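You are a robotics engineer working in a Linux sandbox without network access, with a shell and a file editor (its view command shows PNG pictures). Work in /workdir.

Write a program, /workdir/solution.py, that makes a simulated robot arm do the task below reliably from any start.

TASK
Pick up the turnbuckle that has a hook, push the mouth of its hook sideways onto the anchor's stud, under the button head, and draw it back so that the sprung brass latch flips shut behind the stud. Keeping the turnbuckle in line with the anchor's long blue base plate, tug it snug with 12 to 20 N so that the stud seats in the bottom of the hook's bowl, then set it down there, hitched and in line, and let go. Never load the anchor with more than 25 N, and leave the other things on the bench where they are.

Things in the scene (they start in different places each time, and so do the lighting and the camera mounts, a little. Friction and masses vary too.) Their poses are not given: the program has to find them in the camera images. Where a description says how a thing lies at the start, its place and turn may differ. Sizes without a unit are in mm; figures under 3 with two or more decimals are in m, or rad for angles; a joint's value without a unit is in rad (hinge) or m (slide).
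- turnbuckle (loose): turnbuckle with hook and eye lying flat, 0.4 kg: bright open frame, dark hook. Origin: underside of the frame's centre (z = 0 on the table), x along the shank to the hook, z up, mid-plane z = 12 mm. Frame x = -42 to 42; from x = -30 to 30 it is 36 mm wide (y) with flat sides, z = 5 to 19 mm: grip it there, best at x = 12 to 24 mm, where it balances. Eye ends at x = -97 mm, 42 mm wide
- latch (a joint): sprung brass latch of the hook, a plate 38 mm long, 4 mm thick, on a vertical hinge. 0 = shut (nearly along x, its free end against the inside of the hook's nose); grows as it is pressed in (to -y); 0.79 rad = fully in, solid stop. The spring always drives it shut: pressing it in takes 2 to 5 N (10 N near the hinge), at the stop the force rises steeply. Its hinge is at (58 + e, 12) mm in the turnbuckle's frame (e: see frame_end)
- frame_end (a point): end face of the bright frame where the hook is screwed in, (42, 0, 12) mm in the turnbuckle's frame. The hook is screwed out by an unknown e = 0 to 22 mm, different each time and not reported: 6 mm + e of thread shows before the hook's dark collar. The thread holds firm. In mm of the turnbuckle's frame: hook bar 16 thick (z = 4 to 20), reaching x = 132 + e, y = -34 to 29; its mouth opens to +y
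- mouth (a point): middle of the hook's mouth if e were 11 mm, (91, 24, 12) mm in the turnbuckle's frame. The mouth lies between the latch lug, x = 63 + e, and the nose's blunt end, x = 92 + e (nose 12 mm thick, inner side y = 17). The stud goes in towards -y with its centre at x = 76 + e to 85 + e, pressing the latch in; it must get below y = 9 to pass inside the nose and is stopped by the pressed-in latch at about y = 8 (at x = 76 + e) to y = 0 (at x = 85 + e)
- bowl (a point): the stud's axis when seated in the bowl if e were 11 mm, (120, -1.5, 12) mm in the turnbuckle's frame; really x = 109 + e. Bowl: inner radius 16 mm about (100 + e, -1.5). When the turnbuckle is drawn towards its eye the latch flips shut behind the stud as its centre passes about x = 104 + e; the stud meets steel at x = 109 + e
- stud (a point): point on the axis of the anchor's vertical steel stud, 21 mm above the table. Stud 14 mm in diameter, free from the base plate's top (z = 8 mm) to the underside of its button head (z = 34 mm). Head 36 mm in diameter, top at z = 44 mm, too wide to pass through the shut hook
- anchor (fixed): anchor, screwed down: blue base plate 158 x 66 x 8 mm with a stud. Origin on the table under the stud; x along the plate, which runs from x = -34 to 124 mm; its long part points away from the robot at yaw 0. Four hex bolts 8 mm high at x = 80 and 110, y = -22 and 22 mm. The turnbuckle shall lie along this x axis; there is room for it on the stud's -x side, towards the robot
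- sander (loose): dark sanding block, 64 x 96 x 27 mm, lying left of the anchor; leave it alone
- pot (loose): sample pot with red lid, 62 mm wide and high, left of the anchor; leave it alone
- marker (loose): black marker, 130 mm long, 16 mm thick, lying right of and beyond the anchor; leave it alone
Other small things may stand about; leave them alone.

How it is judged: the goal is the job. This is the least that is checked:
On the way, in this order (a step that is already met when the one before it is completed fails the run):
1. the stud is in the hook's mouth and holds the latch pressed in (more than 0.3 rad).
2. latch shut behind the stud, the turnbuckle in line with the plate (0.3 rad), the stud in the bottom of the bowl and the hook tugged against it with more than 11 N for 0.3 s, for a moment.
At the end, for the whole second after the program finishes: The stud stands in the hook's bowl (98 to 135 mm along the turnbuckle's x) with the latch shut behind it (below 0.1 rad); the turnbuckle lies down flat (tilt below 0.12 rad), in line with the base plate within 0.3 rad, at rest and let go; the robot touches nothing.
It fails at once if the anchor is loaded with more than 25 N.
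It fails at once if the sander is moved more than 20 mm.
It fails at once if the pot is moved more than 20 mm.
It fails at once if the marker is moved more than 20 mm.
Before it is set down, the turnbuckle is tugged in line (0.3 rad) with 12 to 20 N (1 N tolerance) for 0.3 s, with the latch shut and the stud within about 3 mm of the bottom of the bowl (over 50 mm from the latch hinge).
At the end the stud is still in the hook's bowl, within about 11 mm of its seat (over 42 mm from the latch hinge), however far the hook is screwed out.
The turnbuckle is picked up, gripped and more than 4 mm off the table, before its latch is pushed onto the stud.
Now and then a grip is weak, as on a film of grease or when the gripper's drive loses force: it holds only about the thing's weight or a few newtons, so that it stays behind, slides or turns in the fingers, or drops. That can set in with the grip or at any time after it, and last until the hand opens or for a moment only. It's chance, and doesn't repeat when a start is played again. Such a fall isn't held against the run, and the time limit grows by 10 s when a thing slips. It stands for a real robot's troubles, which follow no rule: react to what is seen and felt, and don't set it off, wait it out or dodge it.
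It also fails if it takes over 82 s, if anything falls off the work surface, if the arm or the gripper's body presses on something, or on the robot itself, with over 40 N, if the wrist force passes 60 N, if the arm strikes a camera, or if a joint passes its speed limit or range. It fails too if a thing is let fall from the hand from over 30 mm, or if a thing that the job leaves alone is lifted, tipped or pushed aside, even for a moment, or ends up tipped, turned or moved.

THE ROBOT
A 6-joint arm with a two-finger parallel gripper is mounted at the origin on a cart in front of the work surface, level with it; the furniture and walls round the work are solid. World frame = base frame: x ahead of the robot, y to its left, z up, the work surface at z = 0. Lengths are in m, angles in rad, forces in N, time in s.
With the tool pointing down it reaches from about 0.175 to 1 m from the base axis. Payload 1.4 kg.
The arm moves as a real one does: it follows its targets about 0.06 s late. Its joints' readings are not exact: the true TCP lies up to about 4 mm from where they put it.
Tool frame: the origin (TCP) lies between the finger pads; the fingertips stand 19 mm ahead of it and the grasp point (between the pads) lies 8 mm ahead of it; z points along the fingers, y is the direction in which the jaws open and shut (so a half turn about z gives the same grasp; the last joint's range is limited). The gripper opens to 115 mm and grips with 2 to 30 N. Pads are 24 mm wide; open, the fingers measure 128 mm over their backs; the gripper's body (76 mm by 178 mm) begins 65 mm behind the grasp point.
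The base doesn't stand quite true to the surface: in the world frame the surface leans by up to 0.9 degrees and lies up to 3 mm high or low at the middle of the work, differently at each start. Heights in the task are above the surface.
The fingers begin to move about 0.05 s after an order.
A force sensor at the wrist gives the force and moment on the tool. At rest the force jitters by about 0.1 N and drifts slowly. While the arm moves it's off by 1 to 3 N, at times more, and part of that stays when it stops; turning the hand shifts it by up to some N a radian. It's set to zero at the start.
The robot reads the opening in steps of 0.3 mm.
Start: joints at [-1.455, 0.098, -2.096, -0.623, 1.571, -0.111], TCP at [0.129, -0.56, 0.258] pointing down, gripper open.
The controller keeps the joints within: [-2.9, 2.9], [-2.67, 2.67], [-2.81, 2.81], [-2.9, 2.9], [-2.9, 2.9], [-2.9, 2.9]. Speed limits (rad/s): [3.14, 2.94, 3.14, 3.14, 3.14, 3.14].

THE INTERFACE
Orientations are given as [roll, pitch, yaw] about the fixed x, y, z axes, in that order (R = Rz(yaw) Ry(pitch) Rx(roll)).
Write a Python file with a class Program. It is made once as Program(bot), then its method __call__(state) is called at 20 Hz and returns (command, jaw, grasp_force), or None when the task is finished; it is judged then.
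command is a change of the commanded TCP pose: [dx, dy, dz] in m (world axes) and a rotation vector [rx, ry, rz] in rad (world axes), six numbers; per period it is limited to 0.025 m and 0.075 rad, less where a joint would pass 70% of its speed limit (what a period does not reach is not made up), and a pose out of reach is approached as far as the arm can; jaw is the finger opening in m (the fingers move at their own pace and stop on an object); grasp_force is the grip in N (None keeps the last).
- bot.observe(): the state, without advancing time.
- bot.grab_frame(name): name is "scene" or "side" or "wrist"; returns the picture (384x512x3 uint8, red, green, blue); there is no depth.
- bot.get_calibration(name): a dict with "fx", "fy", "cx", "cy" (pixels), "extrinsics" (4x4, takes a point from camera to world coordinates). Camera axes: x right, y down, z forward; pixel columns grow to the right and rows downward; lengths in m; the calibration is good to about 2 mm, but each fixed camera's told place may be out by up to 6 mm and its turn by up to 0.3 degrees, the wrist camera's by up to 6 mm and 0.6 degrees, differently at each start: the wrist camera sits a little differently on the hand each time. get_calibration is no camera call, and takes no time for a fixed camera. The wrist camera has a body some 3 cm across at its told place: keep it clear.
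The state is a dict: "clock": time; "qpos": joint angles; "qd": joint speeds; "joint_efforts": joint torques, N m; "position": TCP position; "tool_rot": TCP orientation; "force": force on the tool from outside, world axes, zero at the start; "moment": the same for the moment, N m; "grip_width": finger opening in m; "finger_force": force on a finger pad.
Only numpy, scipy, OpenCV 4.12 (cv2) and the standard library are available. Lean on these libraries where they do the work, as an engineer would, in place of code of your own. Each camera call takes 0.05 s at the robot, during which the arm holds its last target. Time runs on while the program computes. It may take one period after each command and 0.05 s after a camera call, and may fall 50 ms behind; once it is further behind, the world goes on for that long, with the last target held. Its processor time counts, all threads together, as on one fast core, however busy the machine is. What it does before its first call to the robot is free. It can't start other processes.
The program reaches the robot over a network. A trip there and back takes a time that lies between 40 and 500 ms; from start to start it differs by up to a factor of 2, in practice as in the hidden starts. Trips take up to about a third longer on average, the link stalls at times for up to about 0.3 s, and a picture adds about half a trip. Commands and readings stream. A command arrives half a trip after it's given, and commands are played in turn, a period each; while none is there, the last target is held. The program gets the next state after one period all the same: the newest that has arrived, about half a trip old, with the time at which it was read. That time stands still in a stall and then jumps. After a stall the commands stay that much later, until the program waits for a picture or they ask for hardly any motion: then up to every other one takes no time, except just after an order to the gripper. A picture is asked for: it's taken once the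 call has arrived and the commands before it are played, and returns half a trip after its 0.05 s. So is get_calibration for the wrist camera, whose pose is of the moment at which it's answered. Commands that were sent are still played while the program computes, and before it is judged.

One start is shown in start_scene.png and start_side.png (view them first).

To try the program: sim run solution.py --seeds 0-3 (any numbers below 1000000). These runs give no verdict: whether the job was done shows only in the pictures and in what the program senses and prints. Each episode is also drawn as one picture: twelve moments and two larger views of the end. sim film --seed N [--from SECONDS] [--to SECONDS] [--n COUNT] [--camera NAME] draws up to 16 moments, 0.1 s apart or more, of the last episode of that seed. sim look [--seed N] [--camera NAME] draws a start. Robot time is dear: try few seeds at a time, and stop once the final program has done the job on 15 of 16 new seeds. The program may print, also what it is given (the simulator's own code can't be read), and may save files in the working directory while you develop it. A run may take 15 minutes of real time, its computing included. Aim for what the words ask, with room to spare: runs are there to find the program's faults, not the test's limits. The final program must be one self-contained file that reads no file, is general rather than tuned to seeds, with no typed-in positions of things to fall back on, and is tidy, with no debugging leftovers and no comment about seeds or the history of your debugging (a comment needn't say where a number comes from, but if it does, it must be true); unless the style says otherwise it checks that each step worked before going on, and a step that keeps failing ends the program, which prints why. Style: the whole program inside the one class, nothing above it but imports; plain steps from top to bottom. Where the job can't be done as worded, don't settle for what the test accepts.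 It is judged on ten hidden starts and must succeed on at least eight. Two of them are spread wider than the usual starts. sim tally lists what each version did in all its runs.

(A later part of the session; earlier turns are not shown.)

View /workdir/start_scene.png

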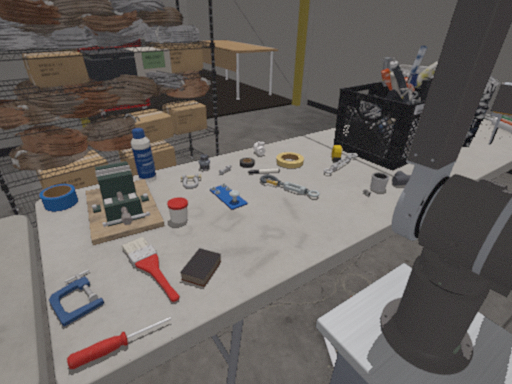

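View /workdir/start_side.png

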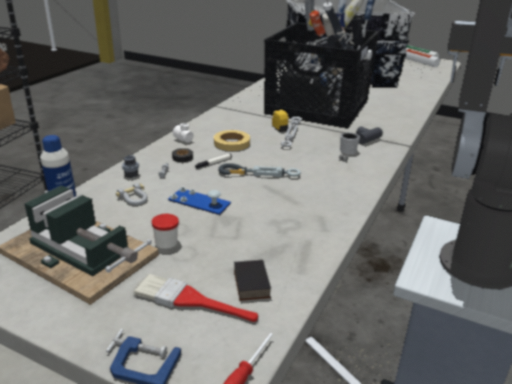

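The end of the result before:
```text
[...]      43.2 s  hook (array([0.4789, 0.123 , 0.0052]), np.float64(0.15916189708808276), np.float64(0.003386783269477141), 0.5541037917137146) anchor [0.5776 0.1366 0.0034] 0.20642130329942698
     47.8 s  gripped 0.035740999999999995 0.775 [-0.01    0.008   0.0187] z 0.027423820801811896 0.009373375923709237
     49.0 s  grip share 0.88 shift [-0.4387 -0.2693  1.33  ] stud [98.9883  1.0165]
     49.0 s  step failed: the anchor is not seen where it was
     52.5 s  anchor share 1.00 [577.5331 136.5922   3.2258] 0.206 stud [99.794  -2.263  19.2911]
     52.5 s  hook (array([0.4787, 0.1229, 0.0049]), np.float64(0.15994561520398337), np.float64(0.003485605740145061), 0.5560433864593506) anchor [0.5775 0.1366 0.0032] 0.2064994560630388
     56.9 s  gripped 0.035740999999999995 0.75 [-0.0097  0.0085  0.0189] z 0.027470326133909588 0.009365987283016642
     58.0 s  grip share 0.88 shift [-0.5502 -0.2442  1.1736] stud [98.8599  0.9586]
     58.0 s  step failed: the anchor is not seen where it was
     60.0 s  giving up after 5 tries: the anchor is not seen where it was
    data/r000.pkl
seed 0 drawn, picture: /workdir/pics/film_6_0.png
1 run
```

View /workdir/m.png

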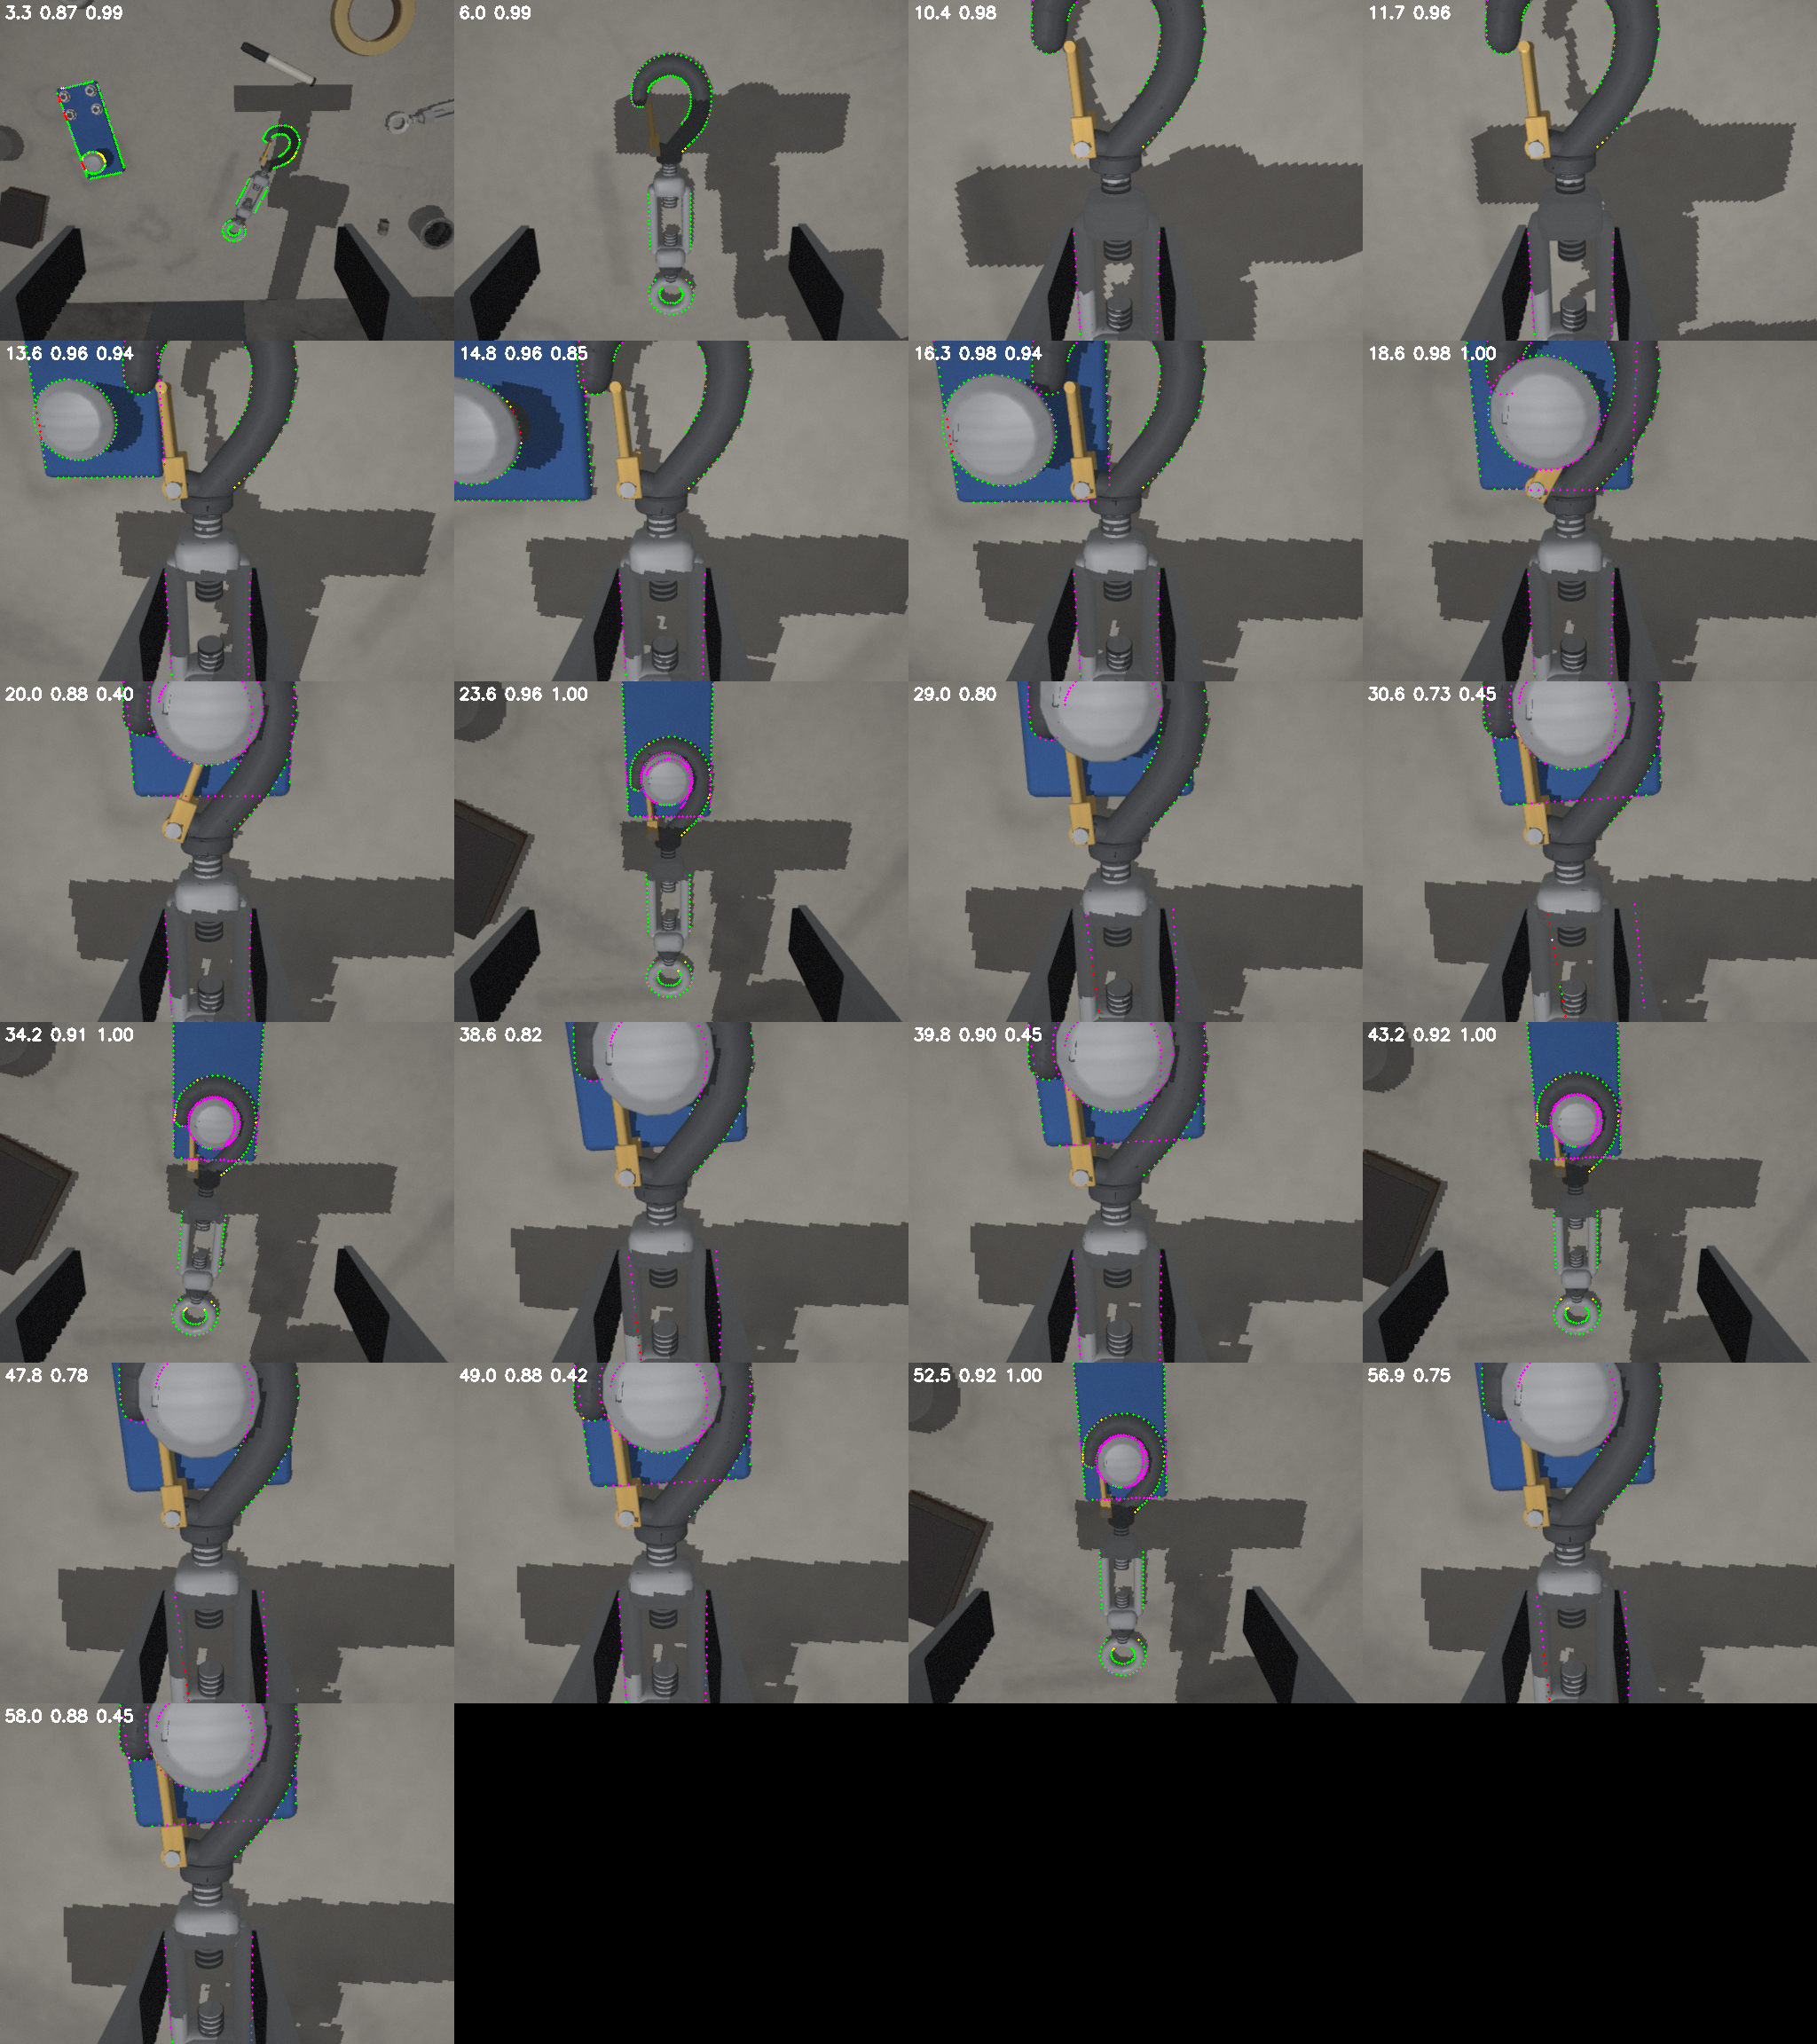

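```bash
cd /workdir; python3 trace.py 0 7.3 10.6; echo; python3 trace.py 0 16.3 21.6; python3 - <<'E'
import pickle,numpy as np
F,L=pickle.load(open('data/r000.pkl','rb'))
for st,T,n in L:
    if np.linalg.norm(st['force'])>15: print(round(st['clock'],2),st['force'].round(1),n)
E
```

```text
7.33 [-112.21 -247.86   33.38] [ 2.05 -2.94 13.76] F [-0.48  0.19 -0.23] My 0.028 w 65.9 ff 0.0 pick_up/move
7.38 [-112.70 -247.50   31.44] [ 0.97 -2.14  9.68] F [-0.60  0.12 -0.26] My 0.016 w 65.9 ff 0.0 pick_up/move
7.42 [-112.97 -247.30   30.36] [-0.01 -1.44  5.87] F [-1.21  0.39 -0.30] My 0.025 w 65.9 ff 0.0 pick_up/move
7.47 [-113.07 -247.22   29.93] [-0.61 -0.91  3.24] F [-1.04  0.34 -0.43] My 0.020 w 65.9 ff 0.0 pick_up/move
7.53 [-113.09 -247.21   29.86] [-0.99 -0.42  0.66] F [-0.72  0.27 -0.30] My 0.010 w 65.9 ff 0.0 pick_up/move
7.58 [-113.09 -247.21   29.86] [-0.92 -0.23 -0.30] F [-0.70  0.23 -0.33] My 0.024 w 65.9 ff 0.0 pick_up/feel_down/settle/wait
7.62 [-113.09 -247.21   29.86] [-0.63 -0.23 -0.37] F [-0.78  0.17 -0.32] My 0.012 w 65.9 ff 0.0 pick_up/feel_down/settle/wait
7.67 [-113.09 -247.21   29.86] [-0.39 -0.25 -0.13] F [-0.84  0.16 -0.01] My 0.022 w 65.9 ff 0.0 pick_up/feel_down/settle/wait
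7.72 [-113.09 -247.21   29.86] [-0.23 -0.20  0.14] F [-0.81  0.19 -0.08] My 0.021 w 65.9 ff 0.0 pick_up/feel_down/settle/wait
7.77 [-113.09 -247.21   29.86] [-0.11 -0.20  0.39] F [-0.68  0.15  0.02] My 0.009 w 65.9 ff 0.0 pick_up/feel_down/steady_force/wait
7.83 [-113.09 -247.21   29.86] [ 0.05 -0.22  0.69] F [-0.66  0.15 -0.03] My 0.014 w 65.9 ff 0.0 pick_up/feel_down/steady_force/wait
7.88 [-113.09 -247.21   29.86] [ 0.12 -0.21  0.82] F [-0.64  0.20 -0.01] My 0.018 w 65.9 ff 0.0 pick_up/feel_down/steady_force/wait
7.92 [-113.09 -247.21   29.36] [ 0.15 -0.20  1.35] F [-0.68  0.16  0.08] My 0.013 w 65.9 ff 0.0 pick_up/feel_down
7.97 [-113.09 -247.21   28.86] [ 0.18 -0.19  1.88] F [-0.77  0.09 -0.04] My 0.012 w 65.9 ff 0.0 pick_up/feel_down
8.02 [-113.09 -247.21   28.36] [ 0.16 -0.18  2.38] F [-0.70  0.04  0.07] My 0.009 w 65.9 ff 0.0 pick_up/feel_down
8.07 [-113.09 -247.21   27.86] [ 0.16 -0.20  2.89] F [-0.77  0.18 -0.06] My 0.015 w 65.9 ff 0.0 pick_up/feel_down
8.12 [-113.09 -247.21   27.36] [ 0.35 -0.31  3.51] F [-0.75  0.12  0.18] My 0.021 w 65.9 ff 0.0 pick_up/feel_down
8.17 [-113.09 -247.21   26.86] [ 0.40 -0.33  3.80] F [-0.81  0.08  0.19] My 0.008 w 65.9 ff 0.0 pick_up/feel_down
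8.22 [-113.09 -247.21   26.36] [ 0.28 -0.25  3.67] F [-0.90  0.15  0.23] My 0.021 w 65.9 ff 0.0 pick_up/feel_down
8.28 [-113.09 -247.21   25.86] [ 0.05 -0.12  3.17] F [-0.76  0.05  0.04] My 0.021 w 65.9 ff 0.0 pick_up/feel_down
8.32 [-113.09 -247.21   25.36] [-0.05 -0.03  2.83] F [-0.97 -0.32  0.26] My 0.021 w 65.9 ff 0.0 pick_up/feel_down
8.38 [-113.09 -247.21   24.86] [-0.09 -0.04  2.59] F [-0.95 -0.17 -0.02] My 0.018 w 65.9 ff 0.0 pick_up/feel_down
8.43 [-113.09 -247.21   24.36] [-0.10 -0.01  2.40] F [-0.92 -0.05  0.16] My 0.016 w 65.9 ff 0.0 pick_up/feel_down
8.47 [-113.09 -247.21   23.86] [-0.10 -0.02  2.33] F [-0.98 -0.03  0.22] My 0.013 w 65.9 ff 0.0 pick_up/feel_down
8.52 [-113.09 -247.21   23.36] [-0.08 -0.04  2.37] F [-0.89  0.13  0.05] My 0.002 w 65.9 ff 0.0 pick_up/feel_down
8.57 [-113.09 -247.21   22.86] [-0.03 -0.07  2.32] F [-0.81 -0.02 -0.03] My 0.012 w 65.9 ff 0.0 pick_up/feel_down
8.62 [-113.09 -247.21   22.36] [-0.03 -0.09  2.40] F [-0.89 -0.23 -0.01] My 0.015 w 65.9 ff 0.0 pick_up/feel_down
8.68 [-113.09 -247.21   21.86] [-0.03 -0.07  2.31] F [-0.87 -0.08 -0.05] My 0.029 w 65.9 ff 0.0 pick_up/feel_down
8.72 [-113.09 -247.21   21.36] [ 0.00 -0.09  2.43] F [-0.84 -0.02  0.26] My 0.018 w 65.9 ff 0.0 pick_up/feel_down
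8.78 [-113.09 -247.21   20.86] [-0.01 -0.08  2.33] F [-0.48 -0.07  0.01] My 0.014 w 65.9 ff 0.0 pick_up/feel_down
8.82 [-113.09 -247.21   20.36] [ 0.01 -0.10  2.40] F [-0.85  0.13 -0.14] My 0.017 w 65.9 ff 0.0 pick_up/feel_down
8.88 [-113.09 -247.21   19.86] [ 0.00 -0.10  2.33] F [-0.85  0.00 -0.12] My 0.019 w 65.9 ff 0.0 pick_up/feel_down
8.92 [-113.09 -247.21   19.36] [ 0.00 -0.09  2.40] F [-0.93  0.07  0.17] My 0.019 w 65.9 ff 0.0 pick_up/feel_down
8.97 [-113.09 -247.21   18.86] [-0.02 -0.07  2.30] F [-0.90 -0.23  0.22] My 0.022 w 65.9 ff 0.0 pick_up/feel_down
9.03 [-113.09 -247.21   18.36] [ 0.00 -0.11  2.32] F [-0.96 -0.07  0.24] My 0.011 w 65.9 ff 0.0 pick_up/feel_down
9.07 [-113.09 -247.21   17.86] [-0.02 -0.11  2.39] F [-1.09 -0.12  0.07] My 0.026 w 65.9 ff 0.0 pick_up/feel_down
9.12 [-113.09 -247.21   17.36] [-0.02 -0.08  2.28] F [-0.90 -0.02  0.23] My 0.022 w 65.9 ff 0.0 pick_up/feel_down
9.18 [-113.09 -247.21   19.28] [ 0.06 -0.11 -0.00] F [-7.02  2.50 10.60] My 0.963 w 65.9 ff 5.2 pick_up/feel_down
9.22 [-113.09 -247.21   19.38] [ 0.10 -0.16 -0.19] F [-15.22   5.57  21.62] My 2.245 w 65.9 ff 10.7 pick_up/move
9.28 [-113.09 -247.21   19.89] [ 0.17 -0.14 -0.74] F [-19.33   7.26  28.76] My 2.898 w 65.9 ff 14.2 pick_up/move
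9.32 [-113.09 -247.21   20.73] [ 0.09 -0.11 -1.54] F [-14.19   5.11  21.32] My 2.082 w 65.9 ff 10.6 pick_up/move
9.38 [-113.09 -247.21   21.58] [-0.01 -0.06 -2.17] F [-0.55 -0.07  0.11] My -0.001 w 65.9 ff 0.0 pick_up/move
9.43 [-113.09 -247.21   22.08] [-0.11  0.00 -2.54] F [-0.82 -0.01  0.14] My 0.021 w 65.9 ff 0.0 pick_up/move
9.45 [-113.09 -247.21   22.19] [-0.09 -0.02 -2.51] F [-0.79  0.02  0.06] My 0.018 w 65.9 ff 0.0 pick_up/move
9.53 [-113.09 -247.21   22.19] [-0.15 -0.00 -1.86] F [-0.82  0.07 -0.27] My 0.022 w 65.9 ff 0.0 pick_up/wait
9.57 [-113.09 -247.21   22.19] [ 0.01 -0.10 -1.08] F [-0.78 -0.09  0.08] My 0.024 w 65.9 ff 0.0 pick_up/wait
9.62 [-113.09 -247.21   22.19] [ 0.32 -0.29 -0.23] F [-0.60 -0.12  0.21] My 0.013 w 65.9 ff 0.0 pick_up/wait
9.68 [-113.09 -247.21   22.19] [ 0.47 -0.37  0.37] F [-0.88 -0.26  0.18] My 0.012 w 65.9 ff 0.0 pick_up/wait
9.72 [-113.09 -247.21   22.19] [ 0.54 -0.40  0.68] F [-0.95 -0.09 -0.09] My 0.017 w 65.9 ff 0.0 pick_up/wait
9.78 [-113.09 -247.21   22.19] [ 0.55 -0.44  0.80] F [-0.89 -0.16  0.09] My 0.014 w 61.8 ff 0.0 pick_up/wait
9.82 [-113.09 -247.21   22.19] [ 0.47 -0.37  0.73] F [-0.79 -0.15 -0.04] My 0.012 w 54.8 ff 0.0 pick_up/wait
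9.87 [-113.09 -247.21   22.19] [ 0.36 -0.32  0.66] F [-0.95 -0.09 -0.08] My 0.021 w 48.9 ff 0.0 pick_up/wait
9.92 [-113.09 -247.21   22.19] [ 0.24 -0.25  0.59] F [-0.90 -0.04  0.02] My 0.025 w 40.9 ff 0.0 pick_up/wait
9.97 [-113.09 -247.21   22.19] [ 0.15 -0.26  0.56] F [-1.38 -0.98  1.11] My 0.073 w 35.7 ff 30.0 pick_up/wait
10.02 [-113.09 -247.21   22.19] [ 0.14 -0.25  0.56] F [-0.93 -0.81  0.51] My -0.028 w 35.7 ff 30.0 pick_up/wait
10.07 [-113.09 -247.21   22.19] [ 0.15 -0.30  0.58] F [-0.99 -0.77  0.79] My -0.018 w 35.7 ff 30.0 pick_up/wait
10.12 [-113.09 -247.21   22.27] [ 0.14 -0.26  0.49] F [-0.83 -0.82  0.76] My -0.018 w 35.7 ff 30.0 bring_to_stud/move
10.40 [-113.09 -247.21   22.78] [ 0.15 -0.24 -0.03] F [-0.43 -1.03  0.55] My -0.106 w 35.7 ff 30.0 bring_to_stud/move
10.46 [-113.09 -247.21   24.03] [ 0.13 -0.27 -1.27] F [-0.43 -1.06  0.64] My -0.105 w 35.7 ff 30.0 bring_to_stud/move
10.50 [-113.09 -247.21   26.17] [ 0.10 -0.25 -3.44] F [-0.25 -1.06  0.73] My -0.124 w 35.7 ff 30.0 bring_to_stud/move
10.56 [-113.09 -247.21   29.26] [ 0.06 -0.18 -6.51] F [-0.08 -0.78 -0.35] My -0.168 w 35.7 ff 30.0 bring_to_stud/move
10.60 [-113.09 -247.21   33.26] [ -0.28   0.05 -10.50] F [-0.10 -0.63 -1.88] My -0.142 w 35.7 ff 30.0 bring_to_stud/move

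16.32 [-71.39 -34.53  31.47] [ 0.01 -0.01  0.43] F [-1.30 -0.30 -4.74] My 0.065 w 35.7 ff 30.0 press_latch/move
16.38 [-71.39 -34.31  31.48] [ 0.01 -0.24  0.42] F [-1.31 -0.34 -4.85] My 0.065 w 35.7 ff 30.0 press_latch/move
16.40 [-71.38 -33.91  31.50] [ 0.03 -0.64  0.42] F [-1.32 -0.31 -4.79] My 0.073 w 35.7 ff 30.0 press_latch/move
16.40 [-71.38 -33.32  31.53] [ 0.03 -1.23  0.39] F [-1.32 -0.31 -4.79] My 0.073 w 35.7 ff 30.0 press_latch/move
16.52 [-71.37 -32.51  31.57] [-0.01 -2.05  0.33] F [-1.25 -0.23 -4.71] My 0.065 w 35.7 ff 30.0 press_latch/move
16.57 [-71.36 -31.50  31.62] [-0.03 -3.04  0.28] F [-1.16 -0.24 -4.76] My 0.070 w 35.7 ff 30.0 press_latch/move
16.62 [-71.35 -30.30  31.67] [-0.04 -4.25  0.21] F [-1.25 -0.28 -4.80] My 0.074 w 35.7 ff 30.0 press_latch/move
16.67 [-71.34 -28.92  31.74] [-0.04 -5.55  0.16] F [-1.22 -0.41 -4.69] My 0.074 w 35.7 ff 30.0 press_latch/move
16.73 [-71.32 -27.40  31.81] [-0.06 -6.60  0.09] F [-1.22 -0.29 -4.89] My 0.079 w 35.7 ff 30.0 press_latch/move
16.77 [-71.31 -25.78  31.89] [-0.14 -7.43 -0.04] F [-1.34 -0.45 -4.75] My 0.073 w 35.7 ff 30.0 press_latch/move
16.82 [-71.29 -24.10  31.97] [-0.17 -8.05 -0.15] F [-1.05 -0.44 -4.63] My 0.063 w 35.7 ff 30.0 press_latch/move
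16.88 [-71.27 -22.39  32.05] [-0.21 -8.49 -0.28] F [-1.06 -0.63 -4.63] My 0.065 w 35.7 ff 30.0 press_latch/move
16.92 [-71.26 -20.70  32.13] [-0.24 -8.96 -0.36] F [-1.16 -0.67 -4.91] My 0.066 w 35.7 ff 30.0 press_latch/move
16.98 [-71.24 -19.08  32.20] [-0.24 -8.70 -0.44] F [-1.43 -0.58 -4.84] My 0.069 w 35.7 ff 30.0 press_latch/move
17.02 [-71.23 -17.57  32.28] [-0.25 -8.50 -0.45] F [-1.34 -0.49 -4.44] My 0.070 w 35.7 ff 30.0 press_latch/move
17.07 [-71.22 -16.19  32.34] [-0.19 -8.13 -0.36] F [-1.00 -0.61 -4.49] My 0.059 w 35.7 ff 30.0 press_latch/move
17.12 [-71.20 -14.99  32.40] [-0.15 -7.86 -0.27] F [-1.11 -0.29 -4.40] My 0.070 w 35.7 ff 30.0 press_latch/move
17.18 [-71.19 -13.97  32.45] [-0.10 -6.85 -0.09] F [-1.23 -0.25 -4.69] My 0.056 w 35.7 ff 30.0 press_latch/move
17.23 [-71.19 -13.17  32.48] [-0.12 -6.41  0.02] F [-1.49 -2.77 -5.13] My 0.139 w 35.7 ff 30.0 press_latch/move
17.27 [-71.18 -12.57  32.51] [-0.13 -5.61  0.10] F [-1.58 -3.18 -5.14] My 0.171 w 35.7 ff 30.0 press_latch/move
17.32 [-71.18 -12.18  32.53] [-0.18 -4.66  0.14] F [-1.58 -3.21 -5.44] My 0.150 w 35.7 ff 30.0 press_latch/move
17.38 [-71.18 -11.95  32.54] [-0.12 -3.71  0.24] F [-1.46 -3.69 -5.53] My 0.147 w 35.7 ff 30.0 press_latch/move
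17.42 [-71.17 -11.86  32.55] [-0.11 -2.89  0.29] F [-1.56 -3.78 -5.53] My 0.150 w 35.7 ff 30.0 press_latch/move
17.48 [-71.17 -11.85  32.55] [-0.08 -1.92  0.36] F [-1.45 -3.89 -5.34] My 0.151 w 35.7 ff 30.0 press_latch/move
17.52 [-71.19 -11.82  32.55] [-0.11 -1.26  0.36] F [-1.69 -3.98 -5.31] My 0.164 w 35.7 ff 30.0 press_latch/move
17.57 [-71.32 -11.65  32.55] [ 0.04 -0.97  0.40] F [-1.91 -4.11 -5.25] My 0.175 w 35.7 ff 30.0 press_latch/move
17.62 [-71.60 -11.26  32.55] [ 0.31 -1.09  0.39] F [-1.80 -4.17 -5.27] My 0.171 w 35.7 ff 30.0 press_latch/move
17.67 [-72.04 -10.64  32.55] [ 0.79 -1.58  0.43] F [-1.98 -4.27 -5.12] My 0.182 w 35.7 ff 30.0 press_latch/move
17.72 [-72.64  -9.82  32.55] [ 1.37 -2.34  0.43] F [-2.01 -4.16 -5.20] My 0.183 w 35.7 ff 30.0 press_latch/move
17.77 [-73.32  -8.86  32.55] [ 2.05 -3.21  0.45] F [-1.81 -4.38 -5.17] My 0.180 w 35.7 ff 30.0 press_latch/move
17.82 [-74.05  -7.86  32.55] [ 2.55 -3.88  0.41] F [-1.68 -4.53 -4.80] My 0.160 w 35.7 ff 30.0 press_latch/move
17.87 [-74.73  -6.90  32.56] [ 2.88 -4.35  0.34] F [-1.71 -4.34 -4.86] My 0.167 w 35.7 ff 30.0 press_latch/move
17.92 [-75.32  -6.08  32.56] [ 2.84 -4.36  0.29] F [-1.72 -4.17 -4.94] My 0.189 w 35.7 ff 30.0 press_latch/move
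17.98 [-75.77  -5.45  32.56] [ 2.38 -3.79  0.27] F [-2.07 -4.06 -4.58] My 0.217 w 35.7 ff 30.0 press_latch/move
18.02 [-76.05  -5.06  32.56] [ 1.94 -3.23  0.24] F [-2.35 -3.99 -4.90] My 0.231 w 35.7 ff 30.0 press_latch/move
18.07 [-76.18  -4.89  32.56] [ 1.21 -2.32  0.22] F [-2.19 -3.68 -4.64] My 0.254 w 35.7 ff 30.0 press_latch/move
18.12 [-76.20  -4.86  32.56] [ 0.55 -1.34  0.24] F [-2.21 -3.77 -4.85] My 0.267 w 35.7 ff 30.0 press_latch/move
18.17 [-76.20  -4.86  32.56] [ 0.02 -0.59  0.24] F [-2.38 -3.74 -4.98] My 0.293 w 35.7 ff 30.0 press_latch/check_grip/settle/wait
18.23 [-76.20  -4.86  32.56] [-0.33 -0.05  0.25] F [-2.66 -3.93 -4.93] My 0.301 w 35.7 ff 30.0 press_latch/check_grip/settle/wait
18.27 [-76.20  -4.86  32.56] [-0.37  0.16  0.29] F [-2.50 -3.73 -5.07] My 0.311 w 35.7 ff 30.0 press_latch/check_grip/settle/wait
18.32 [-76.20  -4.86  32.56] [-0.36  0.18  0.30] F [-2.58 -3.90 -5.06] My 0.336 w 35.7 ff 30.0 press_latch/check_grip/settle/wait
18.38 [-76.21  -4.86  32.56] [-0.31  0.16  0.33] F [-2.69 -3.72 -5.05] My 0.351 w 35.7 ff 30.0 draw_back/move
18.62 [-76.30  -4.80  32.57] [-0.23  0.11  0.32] F [-3.01 -3.68 -5.13] My 0.415 w 35.7 ff 30.0 draw_back/move
18.67 [-76.53  -4.67  32.59] [-0.01 -0.01  0.30] F [-3.08 -3.63 -5.24] My 0.427 w 35.7 ff 30.0 draw_back/move
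18.72 [-76.92  -4.45  32.63] [ 0.37 -0.26  0.25] F [-3.05 -3.60 -5.23] My 0.440 w 35.7 ff 30.0 draw_back/move
18.77 [-77.50  -4.12  32.69] [ 0.97 -0.56  0.21] F [-3.22 -3.54 -5.33] My 0.459 w 35.7 ff 30.0 draw_back/move
18.82 [-78.26  -3.68  32.76] [ 1.74 -0.98  0.14] F [-3.49 -3.29 -5.36] My 0.519 w 35.7 ff 30.0 draw_back/move
18.87 [-79.19  -3.15  32.85] [ 2.65 -1.53  0.10] F [-2.80 -3.60 -5.62] My 0.420 w 35.7 ff 30.0 draw_back/move
18.92 [-80.27  -2.53  32.96] [ 3.60 -2.13  0.15] F [-2.26 -3.91 -5.27] My 0.325 w 35.7 ff 30.0 draw_back/move
18.97 [-81.45  -1.86  33.07] [ 4.33 -2.58  0.21] F [-2.16 -3.85 -5.08] My 0.267 w 35.7 ff 30.0 draw_back/move
19.02 [-82.70  -1.14  33.19] [ 4.79 -2.84  0.24] F [-2.15 -4.00 -5.00] My 0.254 w 35.7 ff 30.0 draw_back/move
19.07 [-83.98  -0.41  33.32] [ 4.89 -2.93  0.19] F [-2.33 -3.69 -4.93] My 0.251 w 35.7 ff 30.0 draw_back/move
19.12 [-85.23   0.30  33.44] [ 4.87 -2.90  0.18] F [-2.25 -3.39 -4.54] My 0.239 w 35.7 ff 30.0 draw_back/move
19.17 [-86.41   0.98  33.55] [ 4.66 -2.78  0.18] F [-2.11 -3.25 -4.70] My 0.237 w 35.7 ff 30.0 draw_back/move
19.21 [-87.49   1.59  33.66] [ 4.58 -2.72  0.15] F [-2.21 -2.96 -4.68] My 0.228 w 35.7 ff 30.0 draw_back/move
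19.26 [-88.42   2.13  33.75] [ 4.21 -2.46  0.22] F [-2.15 -2.92 -4.83] My 0.190 w 35.7 ff 30.0 draw_back/move
19.31 [-89.18   2.56  33.82] [ 3.66 -2.10  0.24] F [-2.52 -2.80 -4.85] My 0.260 w 35.7 ff 30.0 draw_back/move
19.37 [-89.76   2.89  33.88] [ 2.74 -1.56  0.24] F [-2.91 -2.60 -5.12] My 0.351 w 35.7 ff 30.0 draw_back/move
19.42 [-90.15   3.12  33.92] [ 1.92 -1.11  0.17] F [-3.19 -2.22 -4.86] My 0.429 w 35.7 ff 30.0 draw_back/move
19.46 [-90.38   3.25  33.94] [ 1.23 -0.78  0.11] F [-3.62 -1.89 -4.77] My 0.488 w 35.7 ff 30.0 draw_back/move
19.52 [-90.47   3.30  33.95] [ 0.35 -0.30  0.05] F [-3.94 -1.73 -4.58] My 0.574 w 35.7 ff 30.0 draw_back/move
19.57 [-90.49   3.31  33.95] [-0.25  0.00  0.01] F [-4.34 -1.51 -4.65] My 0.662 w 35.7 ff 30.0 draw_back/move
19.62 [-90.49   3.31  33.95] [-0.59  0.23 -0.01] F [-4.78 -1.10 -4.65] My 0.743 w 35.7 ff 30.0 draw_back/check_grip/settle/wait
19.67 [-90.49   3.31  33.95] [-0.78  0.29 -0.04] F [-5.36 -0.86 -4.67] My 0.822 w 35.7 ff 30.0 draw_back/check_grip/settle/wait
19.72 [-90.49   3.31  33.95] [-0.79  0.31 -0.04] F [-5.65 -0.87 -4.48] My 0.882 w 35.7 ff 30.0 draw_back/check_grip/settle/wait
19.77 [-90.49   3.31  33.95] [-0.83  0.33 -0.06] F [-5.72 -0.85 -4.59] My 0.924 w 35.7 ff 30.0 draw_back/check_grip/settle/wait
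19.82 [-90.49   3.31  33.95] [-0.79  0.30 -0.04] F [-5.95 -0.82 -4.60] My 0.951 w 35.7 ff 30.0 let_go/feel_down/settle/wait
20.02 [-90.49   3.31  33.95] [-0.76  0.31 -0.00] F [-6.18 -0.66 -4.69] My 0.994 w 35.7 ff 30.0 let_go/feel_down/settle/wait
20.08 [-90.49   3.31  33.95] [-0.81  0.32 -0.04] F [-6.22 -0.67 -4.72] My 0.998 w 35.7 ff 30.0 let_go/feel_down/settle/wait
20.13 [-90.49   3.31  33.95] [-0.79  0.29 -0.03] F [-6.19 -0.67 -4.69] My 0.994 w 35.7 ff 30.0 let_go/feel_down/settle/wait
20.18 [-90.49   3.31  33.95] [-0.79  0.29 -0.02] F [-6.09 -0.69 -4.76] My 0.991 w 35.7 ff 30.0 let_go/feel_down/steady_force/wait
20.23 [-90.49   3.31  33.95] [-0.79  0.31 -0.02] F [-6.10 -0.72 -4.76] My 1.001 w 35.7 ff 30.0 let_go/feel_down/steady_force/wait
20.28 [-90.49   3.31  33.95] [-0.80  0.31 -0.03] F [-6.23 -0.73 -4.69] My 0.992 w 35.7 ff 30.0 let_go/feel_down/steady_force/wait
20.33 [-90.49   3.31  33.45] [-0.79  0.31  0.48] F [-6.12 -0.66 -4.69] My 0.992 w 35.7 ff 30.0 let_go/feel_down
20.38 [-90.49   3.31  32.95] [-0.77  0.31  0.99] F [-6.10 -0.66 -4.71] My 0.996 w 35.7 ff 30.0 let_go/feel_down
20.43 [-90.49   3.31  32.45] [-0.78  0.32  1.48] F [-6.09 -0.74 -4.74] My 0.994 w 35.7 ff 30.0 let_go/feel_down
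20.48 [-90.49   3.31  31.95] [-0.77  0.32  2.01] F [-6.98 -0.39 -4.88] My 1.163 w 35.7 ff 30.0 let_go/feel_down
20.53 [-90.49   3.31  31.45] [-0.71  0.32  2.43] F [-7.65 -0.10 -4.56] My 1.281 w 35.7 ff 30.0 let_go/feel_down
20.58 [-90.49   3.31  30.95] [-0.71  0.35  2.62] F [-8.31  0.19 -3.51] My 1.309 w 35.7 ff 30.0 let_go/feel_down
20.63 [-90.49   3.31  30.45] [-0.68  0.32  2.71] F [-7.76 -0.23 -3.59] My 1.198 w 35.7 ff 30.0 let_go/feel_down
20.68 [-90.49   3.31  29.95] [-0.69  0.30  2.72] F [-6.82 -0.53 -3.74] My 1.038 w 35.7 ff 30.0 let_go/feel_down
20.73 [-90.49   3.31  29.45] [-0.68  0.29  2.72] F [-6.90 -0.33 -3.78] My 1.020 w 35.7 ff 30.0 let_go/feel_down
20.78 [-90.49   3.31  28.95] [-0.68  0.33  2.72] F [-7.10 -0.48 -3.57] My 1.029 w 35.7 ff 30.0 let_go/feel_down
20.83 [-90.49   3.31  28.45] [-0.70  0.31  2.69] F [-7.06 -0.47 -3.40] My 1.028 w 35.7 ff 30.0 let_go/feel_down
20.88 [-90.49   3.31  27.95] [-0.74  0.30  2.63] F [-7.04 -0.52 -3.60] My 1.038 w 35.7 ff 30.0 let_go/feel_down
20.93 [-90.49   3.31  27.45] [-0.69  0.29  2.70] F [-7.13 -0.52 -3.82] My 1.036 w 35.7 ff 30.0 let_go/feel_down
20.98 [-90.49   3.31  26.95] [-0.71  0.30  2.77] F [-6.96 -0.56 -3.76] My 1.041 w 35.7 ff 30.0 let_go/feel_down
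21.03 [-90.49   3.31  26.45] [-0.67  0.29  2.69] F [-7.35 -0.37 -3.38] My 1.033 w 35.7 ff 30.0 let_go/feel_down
21.08 [-90.49   3.31  25.95] [-0.63  0.32  2.76] F [-8.48 -0.22 -1.82] My 1.109 w 35.7 ff 30.0 let_go/feel_down
21.13 [-90.49   3.31  28.32] [-0.58  0.31  0.00] F [-10.06   0.43   0.33] My 1.278 w 35.7 ff 30.0 let_go/feel_down
21.18 [-90.49   3.31  28.32] [-0.60  0.33 -0.41] F [-10.00   0.82   0.64] My 1.253 w 35.7 ff 30.0 let_go/wait
21.23 [-90.49   3.31  28.32] [-0.58  0.36 -0.77] F [-10.06   0.74   1.21] My 1.304 w 35.7 ff 30.0 let_go/wait
21.28 [-90.49   3.31  28.32] [-0.56  0.35 -0.79] F [-8.41  0.95 -0.18] My 1.047 w 35.7 ff 30.0 let_go/wait
21.33 [-90.49   3.31  28.32] [-0.11  0.30  0.20] F [-0.87 -0.50 -0.24] My 0.030 w 37.1 ff 0.0 let_go/wait
21.38 [-90.49   3.31  28.32] [1.30 0.17 1.71] F [-1.34 -0.27  0.12] My 0.024 w 42.3 ff 0.0 let_go/wait
21.43 [-90.49   3.31  28.32] [2.26 0.08 2.49] F [-1.15 -0.22  0.06] My 0.022 w 49.3 ff 0.0 let_go/wait
21.48 [-90.49   3.31  28.32] [2.54 0.06 2.60] F [-1.20 -0.23 -0.07] My 0.020 w 56.9 ff 0.0 let_go/wait
21.52 [-90.49   3.31  28.45] [2.41 0.06 2.36] F [-1.28 -0.07 -0.15] My 0.026 w 62.1 ff 0.0 let_go/move
21.58 [-90.49   3.31  29.28] [2.19 0.03 1.35] F [-1.25 -0.18 -0.21] My 0.024 w 64.9 ff 0.0 let_go/move
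9.22 [-16.    2.3  21.6] pick_up/move
9.28 [-20.4   3.1  28.8] pick_up/move
9.32 [-14.9   2.1  21.3] pick_up/move
27.55 [-11.9  -4.3  19.4] pick_up/feel_down
27.6 [-20.   -7.   31.1] pick_up/move
27.65 [-22.2  -7.8  35.4] pick_up/move
27.7 [-25.7  -9.2  41.7] pick_up/move
27.75 [-30.4 -11.   50.3] pick_up/move
27.8 [-15.   -5.3  25.6] pick_up/move
37.63 [-14.2  -5.   21.1] pick_up/feel_down
37.68 [-19.2  -6.8  28.9] pick_up/move
37.73 [-21.6  -7.8  33.5] pick_up/move
37.78 [-12.7  -4.9  19.5] pick_up/move
46.75 [-13.8  -5.   20.5] pick_up/feel_down
46.8 [-19.   -7.   28.7] pick_up/move
46.85 [-21.4  -8.   33.1] pick_up/move
46.9 [-21.2  -8.2  34.1] pick_up/move
55.85 [-12.6  -4.3  18.9] pick_up/feel_down
55.9 [-18.6  -6.5  27.8] pick_up/move
55.95 [-21.2  -7.7  32.5] pick_up/move
56.0 [-15.4  -6.   24.4] pick_up/move
```

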